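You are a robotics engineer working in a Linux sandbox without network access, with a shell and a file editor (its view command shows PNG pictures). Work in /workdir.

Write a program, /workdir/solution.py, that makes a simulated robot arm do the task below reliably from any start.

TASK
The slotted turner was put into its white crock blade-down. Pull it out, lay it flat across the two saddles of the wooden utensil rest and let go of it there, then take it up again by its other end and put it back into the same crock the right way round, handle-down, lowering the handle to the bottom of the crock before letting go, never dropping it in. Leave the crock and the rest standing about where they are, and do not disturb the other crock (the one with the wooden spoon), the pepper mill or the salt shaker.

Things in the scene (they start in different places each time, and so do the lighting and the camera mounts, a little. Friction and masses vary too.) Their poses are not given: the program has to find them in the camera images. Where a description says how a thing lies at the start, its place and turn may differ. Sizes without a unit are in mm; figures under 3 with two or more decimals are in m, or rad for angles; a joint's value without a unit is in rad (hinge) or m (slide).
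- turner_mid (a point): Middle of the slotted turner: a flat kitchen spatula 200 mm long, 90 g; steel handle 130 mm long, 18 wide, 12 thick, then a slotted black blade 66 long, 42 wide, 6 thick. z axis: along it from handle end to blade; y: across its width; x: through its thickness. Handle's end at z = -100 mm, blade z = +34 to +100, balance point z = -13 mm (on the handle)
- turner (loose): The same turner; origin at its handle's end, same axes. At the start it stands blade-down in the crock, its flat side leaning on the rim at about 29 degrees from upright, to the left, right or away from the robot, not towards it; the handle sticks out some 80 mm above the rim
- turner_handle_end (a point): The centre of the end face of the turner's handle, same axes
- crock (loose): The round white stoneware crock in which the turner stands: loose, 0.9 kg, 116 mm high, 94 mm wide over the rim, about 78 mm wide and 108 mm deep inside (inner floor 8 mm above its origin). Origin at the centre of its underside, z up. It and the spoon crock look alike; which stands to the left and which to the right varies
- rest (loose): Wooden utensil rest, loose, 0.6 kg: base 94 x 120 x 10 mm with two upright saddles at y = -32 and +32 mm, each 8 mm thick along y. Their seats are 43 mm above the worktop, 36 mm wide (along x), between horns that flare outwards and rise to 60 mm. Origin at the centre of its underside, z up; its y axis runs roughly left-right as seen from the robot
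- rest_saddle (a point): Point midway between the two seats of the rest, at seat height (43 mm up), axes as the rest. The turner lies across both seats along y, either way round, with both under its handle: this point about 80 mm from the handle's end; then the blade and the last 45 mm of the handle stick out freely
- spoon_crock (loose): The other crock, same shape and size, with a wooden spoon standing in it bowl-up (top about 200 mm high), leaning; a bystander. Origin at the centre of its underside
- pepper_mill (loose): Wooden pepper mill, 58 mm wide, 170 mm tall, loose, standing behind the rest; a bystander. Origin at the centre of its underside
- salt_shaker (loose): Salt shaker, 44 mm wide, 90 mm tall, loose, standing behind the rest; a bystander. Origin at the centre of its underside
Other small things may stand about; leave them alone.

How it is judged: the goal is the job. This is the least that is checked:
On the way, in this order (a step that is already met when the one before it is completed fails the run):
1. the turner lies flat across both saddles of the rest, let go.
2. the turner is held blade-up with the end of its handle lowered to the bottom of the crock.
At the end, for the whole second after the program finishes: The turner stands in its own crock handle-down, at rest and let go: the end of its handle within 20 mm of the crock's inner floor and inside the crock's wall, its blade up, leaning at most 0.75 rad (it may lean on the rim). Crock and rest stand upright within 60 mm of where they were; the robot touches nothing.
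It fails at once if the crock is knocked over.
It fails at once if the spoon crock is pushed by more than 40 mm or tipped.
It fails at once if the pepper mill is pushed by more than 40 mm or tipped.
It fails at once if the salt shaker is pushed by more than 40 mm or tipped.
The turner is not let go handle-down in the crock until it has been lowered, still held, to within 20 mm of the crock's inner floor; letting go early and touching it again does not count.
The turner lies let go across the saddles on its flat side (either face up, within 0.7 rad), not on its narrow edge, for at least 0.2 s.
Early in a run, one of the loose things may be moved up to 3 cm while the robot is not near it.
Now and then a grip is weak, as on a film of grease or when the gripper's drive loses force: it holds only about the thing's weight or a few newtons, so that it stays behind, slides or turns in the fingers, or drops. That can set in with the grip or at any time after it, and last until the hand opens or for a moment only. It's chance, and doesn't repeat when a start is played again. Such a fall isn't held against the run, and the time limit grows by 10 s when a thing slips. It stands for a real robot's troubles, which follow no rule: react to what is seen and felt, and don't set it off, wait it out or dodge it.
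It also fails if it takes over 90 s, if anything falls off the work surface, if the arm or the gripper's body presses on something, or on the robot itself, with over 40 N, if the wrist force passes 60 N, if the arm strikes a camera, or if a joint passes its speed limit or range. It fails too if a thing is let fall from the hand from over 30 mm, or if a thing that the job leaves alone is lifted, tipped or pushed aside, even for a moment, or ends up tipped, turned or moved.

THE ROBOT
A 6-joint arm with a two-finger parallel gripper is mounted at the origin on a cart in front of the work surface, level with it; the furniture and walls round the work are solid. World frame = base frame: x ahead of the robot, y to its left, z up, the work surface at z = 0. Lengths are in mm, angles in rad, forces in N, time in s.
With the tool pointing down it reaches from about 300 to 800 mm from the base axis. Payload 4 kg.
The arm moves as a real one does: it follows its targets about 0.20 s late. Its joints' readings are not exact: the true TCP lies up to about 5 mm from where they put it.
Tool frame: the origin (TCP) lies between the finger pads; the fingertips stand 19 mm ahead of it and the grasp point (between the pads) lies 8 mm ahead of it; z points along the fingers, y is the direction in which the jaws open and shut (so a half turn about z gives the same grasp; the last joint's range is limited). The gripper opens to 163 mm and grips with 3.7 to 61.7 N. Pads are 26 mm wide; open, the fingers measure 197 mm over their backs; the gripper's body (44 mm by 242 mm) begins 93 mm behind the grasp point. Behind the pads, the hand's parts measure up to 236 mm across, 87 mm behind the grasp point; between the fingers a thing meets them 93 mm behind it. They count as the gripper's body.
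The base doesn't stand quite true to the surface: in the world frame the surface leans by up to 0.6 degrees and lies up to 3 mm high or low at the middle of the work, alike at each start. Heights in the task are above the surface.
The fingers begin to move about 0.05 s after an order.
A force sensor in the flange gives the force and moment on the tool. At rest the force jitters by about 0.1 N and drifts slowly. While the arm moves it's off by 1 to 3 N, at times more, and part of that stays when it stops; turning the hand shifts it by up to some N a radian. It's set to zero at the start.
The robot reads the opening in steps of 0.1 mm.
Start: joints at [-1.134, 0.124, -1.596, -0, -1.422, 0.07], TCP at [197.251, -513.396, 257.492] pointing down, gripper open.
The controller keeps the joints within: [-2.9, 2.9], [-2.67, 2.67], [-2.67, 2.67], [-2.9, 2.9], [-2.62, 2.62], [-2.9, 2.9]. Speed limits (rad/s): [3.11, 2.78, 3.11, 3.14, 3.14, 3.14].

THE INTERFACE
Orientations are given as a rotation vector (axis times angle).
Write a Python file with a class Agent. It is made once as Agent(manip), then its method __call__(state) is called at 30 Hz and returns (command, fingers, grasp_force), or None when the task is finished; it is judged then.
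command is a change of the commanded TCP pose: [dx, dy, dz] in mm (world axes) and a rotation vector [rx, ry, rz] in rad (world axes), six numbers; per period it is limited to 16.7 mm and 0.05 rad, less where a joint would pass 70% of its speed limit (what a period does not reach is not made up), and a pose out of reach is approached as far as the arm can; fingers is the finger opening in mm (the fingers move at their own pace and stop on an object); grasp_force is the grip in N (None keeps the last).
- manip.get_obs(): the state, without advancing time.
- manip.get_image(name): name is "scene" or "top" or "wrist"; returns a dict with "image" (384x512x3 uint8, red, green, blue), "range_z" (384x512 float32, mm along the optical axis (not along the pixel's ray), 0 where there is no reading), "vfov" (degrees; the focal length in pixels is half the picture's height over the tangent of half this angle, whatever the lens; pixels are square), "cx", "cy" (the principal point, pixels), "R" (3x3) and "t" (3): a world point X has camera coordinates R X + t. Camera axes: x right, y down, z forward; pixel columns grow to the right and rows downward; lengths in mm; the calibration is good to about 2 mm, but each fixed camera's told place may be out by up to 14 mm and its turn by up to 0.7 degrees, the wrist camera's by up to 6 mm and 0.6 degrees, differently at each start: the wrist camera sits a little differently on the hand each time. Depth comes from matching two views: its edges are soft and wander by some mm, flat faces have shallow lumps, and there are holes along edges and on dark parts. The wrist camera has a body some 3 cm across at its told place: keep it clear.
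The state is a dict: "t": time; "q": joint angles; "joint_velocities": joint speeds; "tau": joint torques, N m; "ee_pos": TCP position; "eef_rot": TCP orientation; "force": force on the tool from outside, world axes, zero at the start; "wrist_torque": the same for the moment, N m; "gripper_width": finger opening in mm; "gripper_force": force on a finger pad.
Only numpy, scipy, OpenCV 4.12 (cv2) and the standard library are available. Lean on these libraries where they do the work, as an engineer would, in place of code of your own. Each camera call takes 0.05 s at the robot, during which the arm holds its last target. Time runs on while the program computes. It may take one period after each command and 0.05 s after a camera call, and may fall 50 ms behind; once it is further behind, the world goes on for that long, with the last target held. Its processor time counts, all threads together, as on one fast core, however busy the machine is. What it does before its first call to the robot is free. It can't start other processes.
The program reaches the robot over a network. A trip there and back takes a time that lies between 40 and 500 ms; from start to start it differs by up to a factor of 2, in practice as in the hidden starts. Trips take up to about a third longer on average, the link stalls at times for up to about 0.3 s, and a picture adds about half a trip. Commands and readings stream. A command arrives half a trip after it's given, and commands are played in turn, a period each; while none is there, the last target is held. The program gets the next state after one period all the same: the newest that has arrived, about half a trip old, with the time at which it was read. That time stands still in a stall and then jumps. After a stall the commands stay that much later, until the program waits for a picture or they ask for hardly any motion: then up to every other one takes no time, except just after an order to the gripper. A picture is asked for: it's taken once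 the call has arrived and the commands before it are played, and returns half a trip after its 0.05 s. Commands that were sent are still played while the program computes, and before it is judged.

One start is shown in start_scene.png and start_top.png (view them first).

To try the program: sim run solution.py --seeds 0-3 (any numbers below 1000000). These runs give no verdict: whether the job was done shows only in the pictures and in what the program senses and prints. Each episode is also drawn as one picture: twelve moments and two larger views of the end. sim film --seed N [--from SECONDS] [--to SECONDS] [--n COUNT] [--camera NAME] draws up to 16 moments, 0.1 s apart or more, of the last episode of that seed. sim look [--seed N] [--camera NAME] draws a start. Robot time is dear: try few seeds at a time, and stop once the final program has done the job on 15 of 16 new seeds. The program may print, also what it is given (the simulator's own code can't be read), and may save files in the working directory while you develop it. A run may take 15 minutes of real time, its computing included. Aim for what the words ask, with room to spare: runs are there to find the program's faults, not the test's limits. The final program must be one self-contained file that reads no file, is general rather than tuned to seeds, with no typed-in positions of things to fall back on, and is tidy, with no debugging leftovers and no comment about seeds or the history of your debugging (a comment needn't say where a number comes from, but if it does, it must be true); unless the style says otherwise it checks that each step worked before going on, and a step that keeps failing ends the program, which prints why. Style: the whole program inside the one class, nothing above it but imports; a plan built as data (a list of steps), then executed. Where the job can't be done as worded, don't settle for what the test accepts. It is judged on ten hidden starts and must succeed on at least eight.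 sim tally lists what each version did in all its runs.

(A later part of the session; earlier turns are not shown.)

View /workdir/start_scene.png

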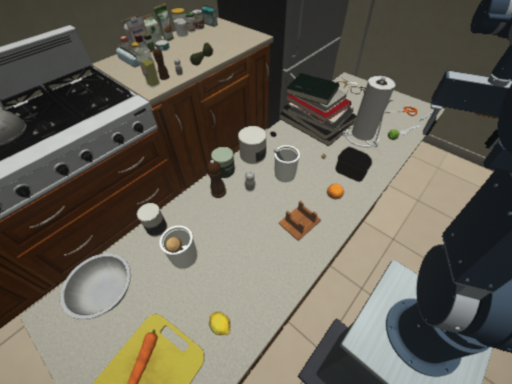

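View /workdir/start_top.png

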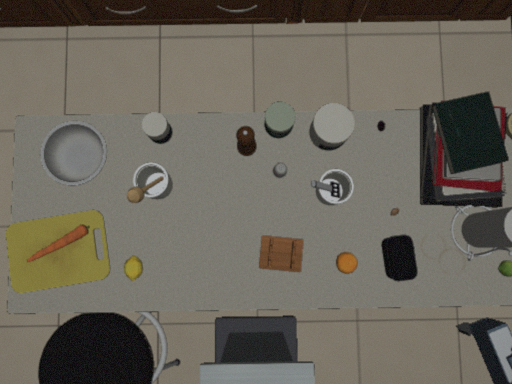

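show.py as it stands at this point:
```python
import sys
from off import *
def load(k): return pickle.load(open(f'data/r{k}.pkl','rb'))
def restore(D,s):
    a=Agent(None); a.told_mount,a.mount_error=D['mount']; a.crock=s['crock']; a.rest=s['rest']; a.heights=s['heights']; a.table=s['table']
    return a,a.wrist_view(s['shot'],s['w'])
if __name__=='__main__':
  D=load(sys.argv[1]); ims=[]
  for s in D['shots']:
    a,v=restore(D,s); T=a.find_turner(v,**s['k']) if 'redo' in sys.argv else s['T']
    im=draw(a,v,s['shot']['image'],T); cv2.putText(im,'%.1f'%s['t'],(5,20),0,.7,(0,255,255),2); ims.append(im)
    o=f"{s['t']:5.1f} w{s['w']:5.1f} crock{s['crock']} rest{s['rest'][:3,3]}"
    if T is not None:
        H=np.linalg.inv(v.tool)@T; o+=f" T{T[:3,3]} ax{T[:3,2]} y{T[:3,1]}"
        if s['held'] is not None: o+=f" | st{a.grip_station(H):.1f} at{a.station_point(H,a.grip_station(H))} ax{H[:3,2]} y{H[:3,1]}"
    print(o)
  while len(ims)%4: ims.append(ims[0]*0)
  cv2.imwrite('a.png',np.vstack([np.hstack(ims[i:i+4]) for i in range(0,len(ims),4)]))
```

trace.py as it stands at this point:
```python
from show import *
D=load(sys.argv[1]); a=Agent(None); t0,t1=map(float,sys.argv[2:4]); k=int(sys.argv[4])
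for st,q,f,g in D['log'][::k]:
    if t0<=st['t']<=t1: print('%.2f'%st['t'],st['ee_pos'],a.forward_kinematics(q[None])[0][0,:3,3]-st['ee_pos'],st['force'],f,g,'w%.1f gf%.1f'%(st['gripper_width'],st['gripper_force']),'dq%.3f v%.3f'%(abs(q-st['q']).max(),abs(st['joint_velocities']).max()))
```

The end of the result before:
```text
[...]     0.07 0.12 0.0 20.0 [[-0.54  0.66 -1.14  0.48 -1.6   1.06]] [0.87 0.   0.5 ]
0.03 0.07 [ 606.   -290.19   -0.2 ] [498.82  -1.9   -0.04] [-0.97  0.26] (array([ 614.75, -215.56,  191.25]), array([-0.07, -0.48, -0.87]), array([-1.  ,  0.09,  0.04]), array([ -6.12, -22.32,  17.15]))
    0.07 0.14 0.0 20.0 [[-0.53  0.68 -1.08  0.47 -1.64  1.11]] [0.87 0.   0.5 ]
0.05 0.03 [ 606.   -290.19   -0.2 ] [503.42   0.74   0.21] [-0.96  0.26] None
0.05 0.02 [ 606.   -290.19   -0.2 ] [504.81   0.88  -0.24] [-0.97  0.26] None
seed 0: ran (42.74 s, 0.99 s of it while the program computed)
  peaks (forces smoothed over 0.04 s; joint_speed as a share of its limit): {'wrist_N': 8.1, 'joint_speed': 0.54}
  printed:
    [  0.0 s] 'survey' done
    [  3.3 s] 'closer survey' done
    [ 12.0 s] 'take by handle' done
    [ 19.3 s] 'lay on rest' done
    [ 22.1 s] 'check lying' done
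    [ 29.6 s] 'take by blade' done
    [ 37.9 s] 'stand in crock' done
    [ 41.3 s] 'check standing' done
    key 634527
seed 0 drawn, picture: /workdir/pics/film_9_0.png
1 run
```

```bash
cd /workdir; python3 show.py 634527; python3 trace.py 634527 8.5 11 3;  python3 trace.py 634527 16.2 19 2; echo; python3 trace.py 634527 33.5 37.5 2
```

View /workdir/a.png

View /workdir/pics/film_9_0.png

```text
  5.2 w 52.0 crock[612.69 231.76  -0.69] rest[435.22  -5.74  -0.72] T[606.41 156.69 186.91] ax[ 0.03  0.5  -0.87] y[-1.    0.06  0.  ]
  7.7 w 52.0 crock[610.51 231.57  -0.9 ] rest[433.41  -5.78   1.36] T[607.54 157.19 183.35] ax[ 0.03  0.49 -0.87] y[-0.99  0.1   0.03]
 11.1 w 17.8 crock[610.48 230.74  -0.84] rest[433.45  -5.63   1.22] T[609.25 150.77 209.44] ax[ 0.01  0.49 -0.87] y[-0.99  0.09  0.04] | st20.8 at[-1.08  1.81  2.83] ax[ 0.93 -0.01  0.36] y[-0.01 -1.   -0.01]
 14.1 w 17.8 crock[610.48 230.74  -0.84] rest[433.45  -5.63   1.22] T[448.79 -83.59 259.01] ax[-0.16  0.82 -0.54] y[-0.98 -0.19  0.  ] | st19.6 at[-1.06  1.33  2.72] ax[ 0.93 -0.01  0.37] y[-0.01 -1.    0.  ]
 16.0 w 17.8 crock[610.48 230.74  -0.84] rest[433.49  -4.55  -0.88] T[449.55 -85.76  87.05] ax[-0.19  0.98 -0.  ] y[-0.98 -0.19  0.  ] | st19.2 at[-1.09  1.2   2.81] ax[ 0.93 -0.01  0.37] y[-0.01 -1.   -0.  ]
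 22.1 w 52.0 crock[610.48 230.74  -0.84] rest[434.91  -2.79  -0.69] T[449.83 -82.31  47.49] ax[-0.2   0.98  0.01] y[0.98 0.2  0.01]
 25.0 w 74.0 crock[610.48 230.74  -0.84] rest[436.57  -4.06  -0.86] T[454.1  -81.16  47.4 ] ax[-0.21  0.98  0.01] y[ 0.98  0.21 -0.01]
 29.0 w 41.6 crock[610.48 230.74  -0.84] rest[435.9   -4.39  -0.78] T[450.41 -82.21  71.12] ax[-0.2   0.98  0.01] y[ 0.98  0.2  -0.  ] | st169.2 at[-1.98  1.31  2.44] ax[-0.78 -0.01 -0.63] y[ 0.02 -1.    0.  ]
 32.3 w 41.6 crock[615.21 225.84  -0.38] rest[435.9   -4.39  -0.78] T[599.12 219.64 141.79] ax[0.19 0.18 0.96] y[ 0.71 -0.71 -0.01] | st171.3 at[-1.97  0.66  2.44] ax[-0.78 -0.02 -0.62] y[ 0.02 -1.    0.01]
 36.8 w 42.0 crock[613.1  226.58  -0.71] rest[435.9   -4.39  -0.78] T[606.65 214.22  13.98] ax[0.18 0.2  0.96] y[ 0.7  -0.71  0.02] | st165.4 at[-2.03  1.62  2.62] ax[-0.79 -0.01 -0.61] y[ 0.02 -1.   -0.01]
 41.3 w 74.0 crock[613.14 231.59  -0.66] rest[435.9   -4.39  -0.78] T[596.38 209.63  12.96] ax[0.32 0.39 0.86] y[-0.78  0.63 -0.  ]
8.53 [612.15 196.93 203.84] [-0.58 -3.29 -5.11] [-3.9  -7.18  2.73] 52.0 35.0 w52.0 gf0.0 dq0.014 v0.008
8.62 [612.19 196.88 203.91] [ -1.18  -7.48 -10.4 ] [-3.72 -7.34  2.56] 52.0 35.0 w52.0 gf0.0 dq0.033 v0.005
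8.72 [612.31 196.26 203.77] [ -1.86 -11.1  -15.48] [-3.53 -6.91  3.49] 52.0 35.0 w52.0 gf0.0 dq0.050 v0.026
8.81 [612.61 194.68 201.07] [ -2.72 -13.76 -18.01] [-3.42 -6.85  2.78] 52.0 35.0 w52.0 gf0.0 dq0.060 v0.131
8.92 [611.46 190.58 195.5 ] [ -2.12 -13.9  -17.65] [-3.92 -7.32  3.07] 52.0 35.0 w52.0 gf0.0 dq0.058 v0.185
9.03 [610.38 186.1  190.11] [ -1.6  -13.66 -17.49] [-4.16 -7.68  2.89] 52.0 35.0 w52.0 gf0.0 dq0.055 v0.171
9.12 [609.85 182.49 185.72] [ -1.52 -13.39 -17.21] [-3.95 -7.59  2.9 ] 52.0 35.0 w52.0 gf0.0 dq0.052 v0.164
9.22 [609.27 178.54 180.59] [ -0.96  -9.63 -12.32] [-3.99 -7.7   2.77] 52.0 35.0 w52.0 gf0.0 dq0.037 v0.163
9.32 [608.77 173.91 175.16] [-0.46 -5.   -6.89] [-3.36 -6.94  2.71] 52.0 35.0 w52.0 gf0.0 dq0.019 v0.149
9.42 [608.24 170.83 171.73] [ 0.07 -1.92 -3.47] [-3.84 -7.62  2.24] 52.0 35.0 w52.0 gf0.0 dq0.008 v0.084
9.52 [608.25 169.36 170.11] [ 0.06 -0.45 -1.84] [-3.66 -7.57  2.1 ] 52.0 35.0 w52.0 gf0.0 dq0.004 v0.032
9.62 [608.57 169.05 169.64] [-0.26 -0.14 -1.37] [-3.5  -7.29  2.84] 0.0 35.0 w52.0 gf0.0 dq0.002 v0.013
9.71 [608.64 168.94 169.45] [-0.33 -0.03 -1.18] [-3.76 -7.57  2.45] 0.0 35.0 w52.0 gf0.0 dq0.002 v0.009
9.82 [608.57 168.78 169.23] [-0.26  0.13 -0.96] [-3.62 -7.61  2.61] 0.0 35.0 w39.8 gf0.0 dq0.002 v0.005
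9.92 [608.52 168.66 169.12] [-0.21  0.25 -0.85] [-3.74 -7.67  2.91] 0.0 35.0 w21.0 gf0.0 dq0.002 v0.002
10.03 [608.55 168.61 169.14] [-0.25  0.29 -0.87] [-3.79 -7.51  2.59] 0.0 35.0 w17.8 gf35.0 dq0.002 v0.001
10.12 [608.54 168.59 169.12] [-0.25  0.1   0.28] [-3.69 -7.23  2.84] 0.0 35.0 w17.8 gf35.0 dq0.002 v0.001
10.22 [608.53 168.59 169.1 ] [-0.36 -1.24  7.36] [-3.73 -7.42  3.04] 0.0 35.0 w17.8 gf35.0 dq0.010 v0.001
10.31 [608.53 168.56 169.11] [-0.51 -2.78 15.52] [-3.63 -7.31  2.48] 0.0 35.0 w17.8 gf35.0 dq0.019 v0.002
10.42 [608.74 168.43 170.02] [-0.84 -3.98 21.66] [-4.1  -7.44  1.47] 0.0 35.0 w17.8 gf35.0 dq0.027 v0.035
10.52 [608.42 167.15 174.29] [-0.54 -2.92 18.53] [-3.8  -7.18  0.72] 0.0 35.0 w17.8 gf35.0 dq0.024 v0.093
10.62 [607.5  165.32 181.01] [ 0.38 -1.09 11.82] [-3.59 -7.63  1.32] 0.0 35.0 w17.8 gf35.0 dq0.015 v0.090
10.72 [607.5  164.15 188.14] [0.38 0.08 4.69] [-3.78 -7.7   1.81] 0.0 35.0 w17.8 gf35.0 dq0.007 v0.057
10.82 [608.05 164.01 191.9 ] [-0.17  0.22  0.93] [-3.91 -7.77  1.68] 0.0 35.0 w17.8 gf35.0 dq0.003 v0.025
16.24 [444.51 -67.46  88.59] [  0.63   1.13 -16.44] [-3.01 -7.87 -1.91] 0.0 15.0 w18.0 gf15.0 dq0.031 v0.033
16.32 [445.08 -67.66  87.01] [  0.11   1.37 -15.88] [-3.2  -7.85 -1.3 ] 0.0 15.0 w17.9 gf15.0 dq0.029 v0.069
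16.38 [445.56 -67.82  84.68] [ -0.37   1.53 -14.66] [-3.41 -8.26 -1.6 ] 0.0 15.0 w17.9 gf15.0 dq0.026 v0.095
16.40 [445.76 -67.89  83.43] [ -0.56   1.6  -16.67] [-3.75 -8.39 -1.07] 0.0 15.0 w17.9 gf15.0 dq0.030 v0.102
16.52 [446.13 -68.13  77.28] [ -0.94   1.85 -14.02] [-2.64 -7.85 -1.59] 0.0 15.0 w17.9 gf15.0 dq0.027 v0.090
16.57 [446.19 -68.2   75.11] [ -1.     1.91 -15.35] [-2.68 -8.1  -1.88] 0.0 15.0 w17.9 gf15.0 dq0.030 v0.058
16.64 [446.43 -68.31  73.65] [ -1.24   2.02 -16.27] [-3.19 -7.57 -1.44] 0.0 15.0 w17.9 gf15.0 dq0.032 v0.045
16.72 [446.75 -68.42  72.05] [ -1.55   2.13 -14.92] [-3.13 -7.49 -1.49] 0.0 15.0 w17.9 gf15.0 dq0.028 v0.068
16.76 [446.79 -68.36  70.75] [ -1.59   2.07 -13.62] [-2.94 -7.77 -1.49] 0.0 15.0 w17.9 gf15.0 dq0.025 v0.079
16.84 [446.45 -67.94  67.14] [ -1.25   1.65 -10.01] [-2.06 -8.14 -1.21] 0.0 15.0 w17.9 gf15.0 dq0.018 v0.086
16.92 [445.86 -67.46  63.39] [-0.66  1.17 -6.26] [-2.24 -8.61 -1.73] 0.0 15.0 w17.9 gf15.0 dq0.012 v0.078
16.96 [445.5  -67.21  61.6 ] [-0.31  0.93 -4.47] [-2.9  -8.96 -1.97] 0.0 15.0 w17.9 gf15.0 dq0.010 v0.064
17.04 [445.07 -66.88  59.24] [ 0.13  0.6  -2.11] [-2.88 -8.58 -0.85] 0.0 15.0 w17.9 gf15.0 dq0.007 v0.030
17.12 [445.12 -66.79  58.47] [ 0.08  0.5  -1.5 ] [-2.7  -8.15 -0.89] 0.0 15.0 w17.9 gf15.0 dq0.005 v0.013
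17.18 [445.33 -66.78  58.38] [-0.13  0.49 -2.05] [-2.96 -8.13 -1.12] 0.0 15.0 w17.9 gf15.0 dq0.006 v0.008
17.25 [445.47 -66.77  58.33] [-0.28  0.49 -2.65] [-3.37 -8.04 -1.17] 0.0 15.0 w17.9 gf15.0 dq0.006 v0.008
17.32 [445.55 -66.78  58.28] [-0.35  0.49 -3.25] [-2.81 -8.36 -1.32] 0.0 15.0 w17.9 gf15.0 dq0.007 v0.005
17.38 [445.62 -66.79  58.15] [-0.42  0.5  -3.76] [-2.69 -8.52 -1.18] 0.0 15.0 w17.9 gf15.0 dq0.008 v0.010
17.44 [445.66 -66.8   57.85] [-0.46  0.52 -4.11] [-3.01 -8.84 -1.39] 0.0 15.0 w17.9 gf15.0 dq0.008 v0.015
17.52 [445.63 -66.8   57.22] [-0.43  0.51 -4.12] [-2.96 -8.86 -1.69] 0.0 15.0 w17.9 gf15.0 dq0.009 v0.017
17.57 [445.59 -66.77  56.69] [-0.39  0.48 -4.24] [-2.96 -8.49 -2.41] 0.0 15.0 w17.9 gf15.0 dq0.009 v0.019
17.64 [445.51 -66.74  55.9 ] [-0.31  0.45 -4.09] [-2.77 -8.72 -2.15] 0.0 15.0 w17.9 gf15.0 dq0.009 v0.017
17.71 [445.42 -66.71  55.19] [-0.23  0.42 -4.03] [-3.34 -8.56 -1.92] 0.0 15.0 w17.9 gf15.0 dq0.009 v0.018
17.77 [445.4  -66.7   54.55] [-0.2   0.41 -4.03] [-2.99 -8.06 -1.71] 0.0 15.0 w17.9 gf15.0 dq0.009 v0.016
17.85 [445.39 -66.7   53.86] [-0.19  0.41 -3.99] [-3.09 -7.83 -1.99] 0.0 15.0 w17.9 gf15.0 dq0.009 v0.019
17.91 [445.41 -66.71  53.36] [-0.21  0.42 -4.13] [-3.2  -8.33 -0.06] 0.0 15.0 w17.9 gf15.0 dq0.009 v0.014
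17.98 [445.41 -66.71  52.76] [-0.21  0.42 -4.17] [-3.41 -8.5   0.46] 0.0 15.0 w17.9 gf15.0 dq0.009 v0.015
18.05 [445.46 -66.71  52.16] [-0.26  0.43 -4.22] [-2.89 -8.47  0.83] 0.0 15.0 w17.9 gf15.0 dq0.009 v0.023
18.12 [445.46 -66.72  51.49] [-0.26  0.43 -4.2 ] [-2.68 -8.33  0.67] 0.0 15.0 w17.9 gf15.0 dq0.009 v0.021
18.18 [445.45 -66.71  50.89] [-0.25  0.42 -3.76] [-2.58 -8.43  0.25] 0.0 15.0 w17.9 gf15.0 dq0.009 v0.019
18.23 [445.44 -66.69  50.29] [-0.24  0.4  -3.16] [-3.15 -9.06  0.43] 52.0 15.0 w17.9 gf15.0 dq0.007 v0.019
18.32 [445.43 -66.68  49.46] [-0.23  0.4  -2.32] [-2.74 -9.13  0.42] 52.0 15.0 w17.9 gf15.0 dq0.006 v0.018
18.38 [445.43 -66.67  48.93] [-0.23  0.39 -1.8 ] [-2.82 -8.77  0.7 ] 52.0 15.0 w17.9 gf15.0 dq0.005 v0.016
18.38 [445.43 -66.67  48.93] [-0.23  0.39 -1.8 ] [-2.82 -8.77  0.7 ] 52.0 15.0 w17.9 gf15.0 dq0.005 v0.016
18.50 [445.22 -66.62  48.06] [-0.02  0.33 -0.93] [-2.72 -8.81 -1.  ] 52.0 15.0 w34.6 gf0.0 dq0.004 v0.005
18.57 [445.21 -66.61  47.92] [-0.01  0.32 -0.79] [-2.54 -8.59 -0.63] 52.0 15.0 w47.3 gf0.0 dq0.003 v0.004
18.65 [445.26 -66.63  47.9 ] [-0.05  0.3  -0.65] [-2.5  -8.37 -1.2 ] 52.0 15.0 w51.0 gf0.0 dq0.003 v0.002
18.72 [445.28 -66.63  47.9 ] [ 0.06 -0.36  1.07] [-2.66 -8.49 -0.91] 52.0 15.0 w51.7 gf0.0 dq0.003 v0.002
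18.76 [445.29 -66.64  47.89] [ 0.47 -2.36  6.3 ] [-2.71 -8.38 -0.99] 52.0 15.0 w51.8 gf0.0 dq0.012 v0.001
18.85 [445.29 -66.64  47.89] [ 1.1  -5.43 14.27] [-2.55 -8.62 -0.91] 52.0 15.0 w52.0 gf0.0 dq0.030 v0.002
18.91 [445.3  -66.65  47.9 ] [ 1.78 -8.72 22.86] [-2.5  -8.52 -1.01] 52.0 15.0 w52.0 gf0.0 dq0.048 v0.001
18.96 [445.3  -66.64  47.9 ] [  2.46 -12.05  31.45] [-2.65 -8.62 -0.89] 52.0 15.0 w52.0 gf0.0 dq0.067 v0.001

33.58 [634.56 243.73 276.4 ] [ -0.03   0.46 -27.56] [ 3.26 -3.44  1.31] 0.0 15.0 w42.0 gf14.9 dq0.051 v0.129
33.65 [634.61 243.74 270.73] [ -0.08   0.45 -27.11] [ 3.64 -3.38  1.63] 0.0 15.0 w42.0 gf14.9 dq0.050 v0.132
33.70 [634.67 243.75 267.  ] [ -0.13   0.44 -28.61] [ 3.46 -3.17  2.09] 0.0 15.0 w42.0 gf14.9 dq0.052 v0.136
33.77 [634.73 243.79 261.36] [ -0.2    0.4  -28.21] [ 3.43 -3.59  1.91] 0.0 15.0 w42.0 gf14.9 dq0.051 v0.135
33.85 [634.75 243.8  255.62] [ -0.22   0.39 -27.69] [ 3.33 -4.29  2.28] 0.0 15.0 w42.0 gf14.9 dq0.051 v0.137
33.92 [634.76 243.81 250.46] [ -0.23   0.38 -27.75] [ 2.88 -3.98  2.51] 0.0 15.0 w42.0 gf14.9 dq0.051 v0.136
33.96 [634.77 243.81 247.21] [ -0.23   0.38 -29.73] [ 2.98 -3.81  1.83] 0.0 15.0 w42.0 gf14.9 dq0.054 v0.138
34.04 [634.77 243.82 240.69] [ -0.24   0.37 -28.44] [ 3.61 -3.71  2.16] 0.0 15.0 w42.0 gf14.9 dq0.052 v0.137
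34.12 [634.78 243.82 234.82] [ -0.25   0.37 -27.79] [ 3.05 -3.55  1.97] 0.0 15.0 w42.0 gf14.9 dq0.051 v0.137
34.18 [634.79 243.82 229.61] [ -0.26   0.37 -27.82] [ 2.91 -3.34  1.43] 0.0 15.0 w42.0 gf14.9 dq0.051 v0.140
34.25 [634.79 243.83 224.4 ] [ -0.26   0.36 -27.84] [ 2.93 -4.06  1.97] 0.0 15.0 w42.0 gf14.9 dq0.051 v0.137
34.31 [634.79 243.83 219.82] [ -0.26   0.36 -28.48] [ 3.09 -3.47  1.33] 0.0 15.0 w42.0 gf14.9 dq0.052 v0.139
34.38 [634.81 243.8  213.96] [ -0.29   0.39 -27.63] [ 2.8  -3.96  1.91] 0.0 15.0 w42.0 gf14.9 dq0.051 v0.139
34.39 [634.82 243.78 213.29] [ -0.29   0.4  -29.58] [ 2.79 -3.86  1.29] 0.0 15.0 w42.0 gf14.9 dq0.054 v0.137
34.39 [634.82 243.78 213.29] [ -0.29   0.4  -29.79] [ 2.79 -3.86  1.29] 0.0 15.0 w42.0 gf14.9 dq0.055 v0.137
34.58 [634.89 243.45 198.97] [ -0.36   0.74 -15.47] [ 3.   -3.86  1.63] 0.0 15.0 w42.0 gf14.9 dq0.030 v0.123
34.64 [634.62 243.26 194.39] [ -0.1    0.93 -10.89] [ 3.05 -3.27  1.66] 0.0 15.0 w42.0 gf14.9 dq0.023 v0.081
34.71 [634.6  243.16 191.33] [-0.08  1.03 -7.83] [ 2.75 -3.42  1.88] 0.0 15.0 w42.0 gf14.9 dq0.018 v0.081
34.76 [634.85 243.13 189.69] [-0.32  1.06 -6.19] [ 3.5  -3.6   1.87] 0.0 15.0 w42.0 gf14.9 dq0.014 v0.076
34.84 [635.03 243.04 187.34] [-0.51  1.14 -3.84] [ 2.9  -3.54  1.49] 0.0 15.0 w42.0 gf14.9 dq0.009 v0.046
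34.92 [635.03 242.97 185.92] [-0.5   1.21 -2.43] [ 3.2  -3.5   1.31] 0.0 15.0 w42.0 gf14.9 dq0.006 v0.026
34.98 [635.03 242.95 185.32] [-0.5   1.24 -1.98] [ 3.28 -3.66  1.27] 0.0 15.0 w42.0 gf14.9 dq0.005 v0.017
35.03 [635.1  242.95 185.08] [-0.57  1.23 -2.4 ] [ 3.1  -3.34  1.17] 0.0 15.0 w42.0 gf14.9 dq0.006 v0.010
35.12 [635.18 242.96 184.98] [-0.65  1.23 -2.95] [ 3.56 -3.46  1.24] 0.0 15.0 w42.0 gf14.9 dq0.006 v0.005
35.18 [635.2  242.96 184.87] [-0.67  1.23 -3.49] [ 3.07 -3.26  1.35] 0.0 15.0 w42.0 gf14.9 dq0.007 v0.005
35.25 [635.23 242.96 184.65] [-0.7   1.23 -3.93] [ 2.98 -3.57  1.85] 0.0 15.0 w42.0 gf14.9 dq0.007 v0.009
35.32 [635.17 242.97 184.16] [-0.64  1.22 -4.09] [ 2.98 -3.48  1.36] 0.0 15.0 w42.0 gf14.9 dq0.008 v0.011
35.38 [635.12 242.98 183.54] [-0.59  1.21 -4.13] [ 3.34 -3.66  1.64] 0.0 15.0 w42.0 gf14.9 dq0.008 v0.014
35.44 [635.07 242.98 182.95] [-0.54  1.21 -4.19] [ 2.87 -3.92  1.27] 0.0 15.0 w42.0 gf14.9 dq0.008 v0.014
35.52 [634.98 243.09 182.16] [-0.45  1.1  -4.05] [ 3.13 -3.95  1.38] 0.0 15.0 w42.0 gf14.9 dq0.008 v0.016
35.58 [634.87 243.32 181.48] [-0.34  0.86 -4.02] [ 3.14 -4.17  1.76] 0.0 15.0 w42.0 gf14.9 dq0.008 v0.016
35.64 [634.82 243.47 180.94] [-0.29  0.72 -4.13] [ 3.48 -3.79  1.56] 0.0 15.0 w42.0 gf14.9 dq0.009 v0.015
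35.72 [634.77 243.62 180.22] [-0.24  0.57 -4.06] [ 2.8  -3.68  1.58] 0.0 15.0 w42.0 gf14.9 dq0.009 v0.016
35.78 [634.75 243.69 179.6 ] [-0.22  0.5  -4.1 ] [ 2.95 -4.    1.66] 0.0 15.0 w42.0 gf14.9 dq0.009 v0.017
35.85 [634.73 243.74 178.95] [-0.21  0.45 -4.11] [ 2.4  -3.77  1.77] 0.0 15.0 w42.0 gf14.9 dq0.009 v0.016
35.91 [634.73 243.74 178.37] [-0.2   0.45 -4.18] [ 2.61 -4.09  1.75] 0.0 15.0 w42.0 gf14.9 dq0.009 v0.018
35.98 [634.71 243.77 177.64] [-0.18  0.42 -4.11] [ 2.94 -3.69  2.29] 0.0 15.0 w42.0 gf14.9 dq0.009 v0.015
36.05 [634.7  243.8  176.99] [-0.17  0.39 -4.1 ] [ 3.08 -3.9   2.34] 0.0 15.0 w42.0 gf14.9 dq0.009 v0.016
36.09 [634.68 243.82 176.57] [-0.15  0.36 -4.33] [ 3.07 -3.5   2.23] 0.0 15.0 w42.0 gf14.9 dq0.009 v0.016
36.17 [634.69 243.84 175.76] [-0.16  0.35 -4.18] [ 3.32 -3.59  2.27] 0.0 15.0 w42.0 gf14.9 dq0.009 v0.017
36.23 [634.68 243.87 175.2 ] [-0.15  0.32 -4.28] [ 3.34 -3.33  1.96] 0.0 15.0 w42.0 gf14.9 dq0.009 v0.018
36.31 [634.98 243.96 174.82] [-0.43  0.22 -4.03] [ 3.4  -2.95  4.62] 0.0 15.0 w42.0 gf14.9 dq0.007 v0.022
36.38 [635.25 244.08 174.63] [-0.5   0.   -1.92] [ 3.3  -2.89  6.07] 0.0 15.0 w42.0 gf14.9 dq0.003 v0.017
36.45 [635.55 244.18 174.39] [-0.59 -0.2   0.24] [ 3.34 -2.44  7.69] 0.0 15.0 w42.0 gf14.9 dq0.002 v0.024
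36.52 [635.82 244.22 174.12] [-0.84 -0.26  0.7 ] [ 3.98 -2.09  9.61] 0.0 15.0 w42.0 gf14.9 dq0.004 v0.017
36.79 [635.9  244.24 174.  ] [-0.92 -0.28  0.82] [ 4.43 -2.42 10.27] 74.0 15.0 w42.0 gf14.8 dq0.005 v0.012
36.86 [635.9  244.23 174.03] [-0.92 -0.27  0.79] [ 4.55 -2.83 10.71] 74.0 15.0 w42.0 gf14.8 dq0.004 v0.005
36.92 [635.43 244.2  173.58] [-0.45 -0.24  1.24] [ 3.35 -3.47  1.96] 74.0 15.0 w43.3 gf0.0 dq0.003 v0.060
36.99 [634.48 244.08 173.07] [ 0.5  -0.12  1.75] [ 2.89 -3.54  1.72] 74.0 15.0 w54.1 gf0.0 dq0.002 v0.023
37.06 [634.38 243.89 173.  ] [0.6  0.07 1.82] [ 3.41 -3.44  2.13] 74.0 15.0 w66.4 gf0.0 dq0.002 v0.015
37.12 [634.24 243.74 172.9 ] [0.74 0.22 1.92] [ 3.24 -3.49  2.72] 74.0 15.0 w72.1 gf0.0 dq0.002 v0.010
37.18 [634.14 243.66 172.91] [0.79 0.25 2.01] [ 3.22 -3.55  2.57] 74.0 15.0 w73.4 gf0.0 dq0.002 v0.007
37.26 [634.1  243.59 173.19] [ 0.03 -0.45  3.22] [ 3.33 -3.83  2.84] 74.0 15.0 w73.9 gf0.0 dq0.006 v0.011
37.33 [634.12 243.56 173.57] [-2.37 -2.74  7.35] [ 3.27 -4.1   2.4 ] 74.0 15.0 w73.9 gf0.0 dq0.019 v0.009
37.38 [634.13 243.56 173.82] [-6.04 -6.3  13.98] [ 3.62 -3.99  2.6 ] 74.0 15.0 w74.0 gf0.0 dq0.038 v0.006
37.46 [634.04 243.52 174.26] [ -9.89 -10.09  20.96] [ 3.51 -4.12  2.49] 74.0 15.0 w74.0 gf0.0 dq0.058 v0.017
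```

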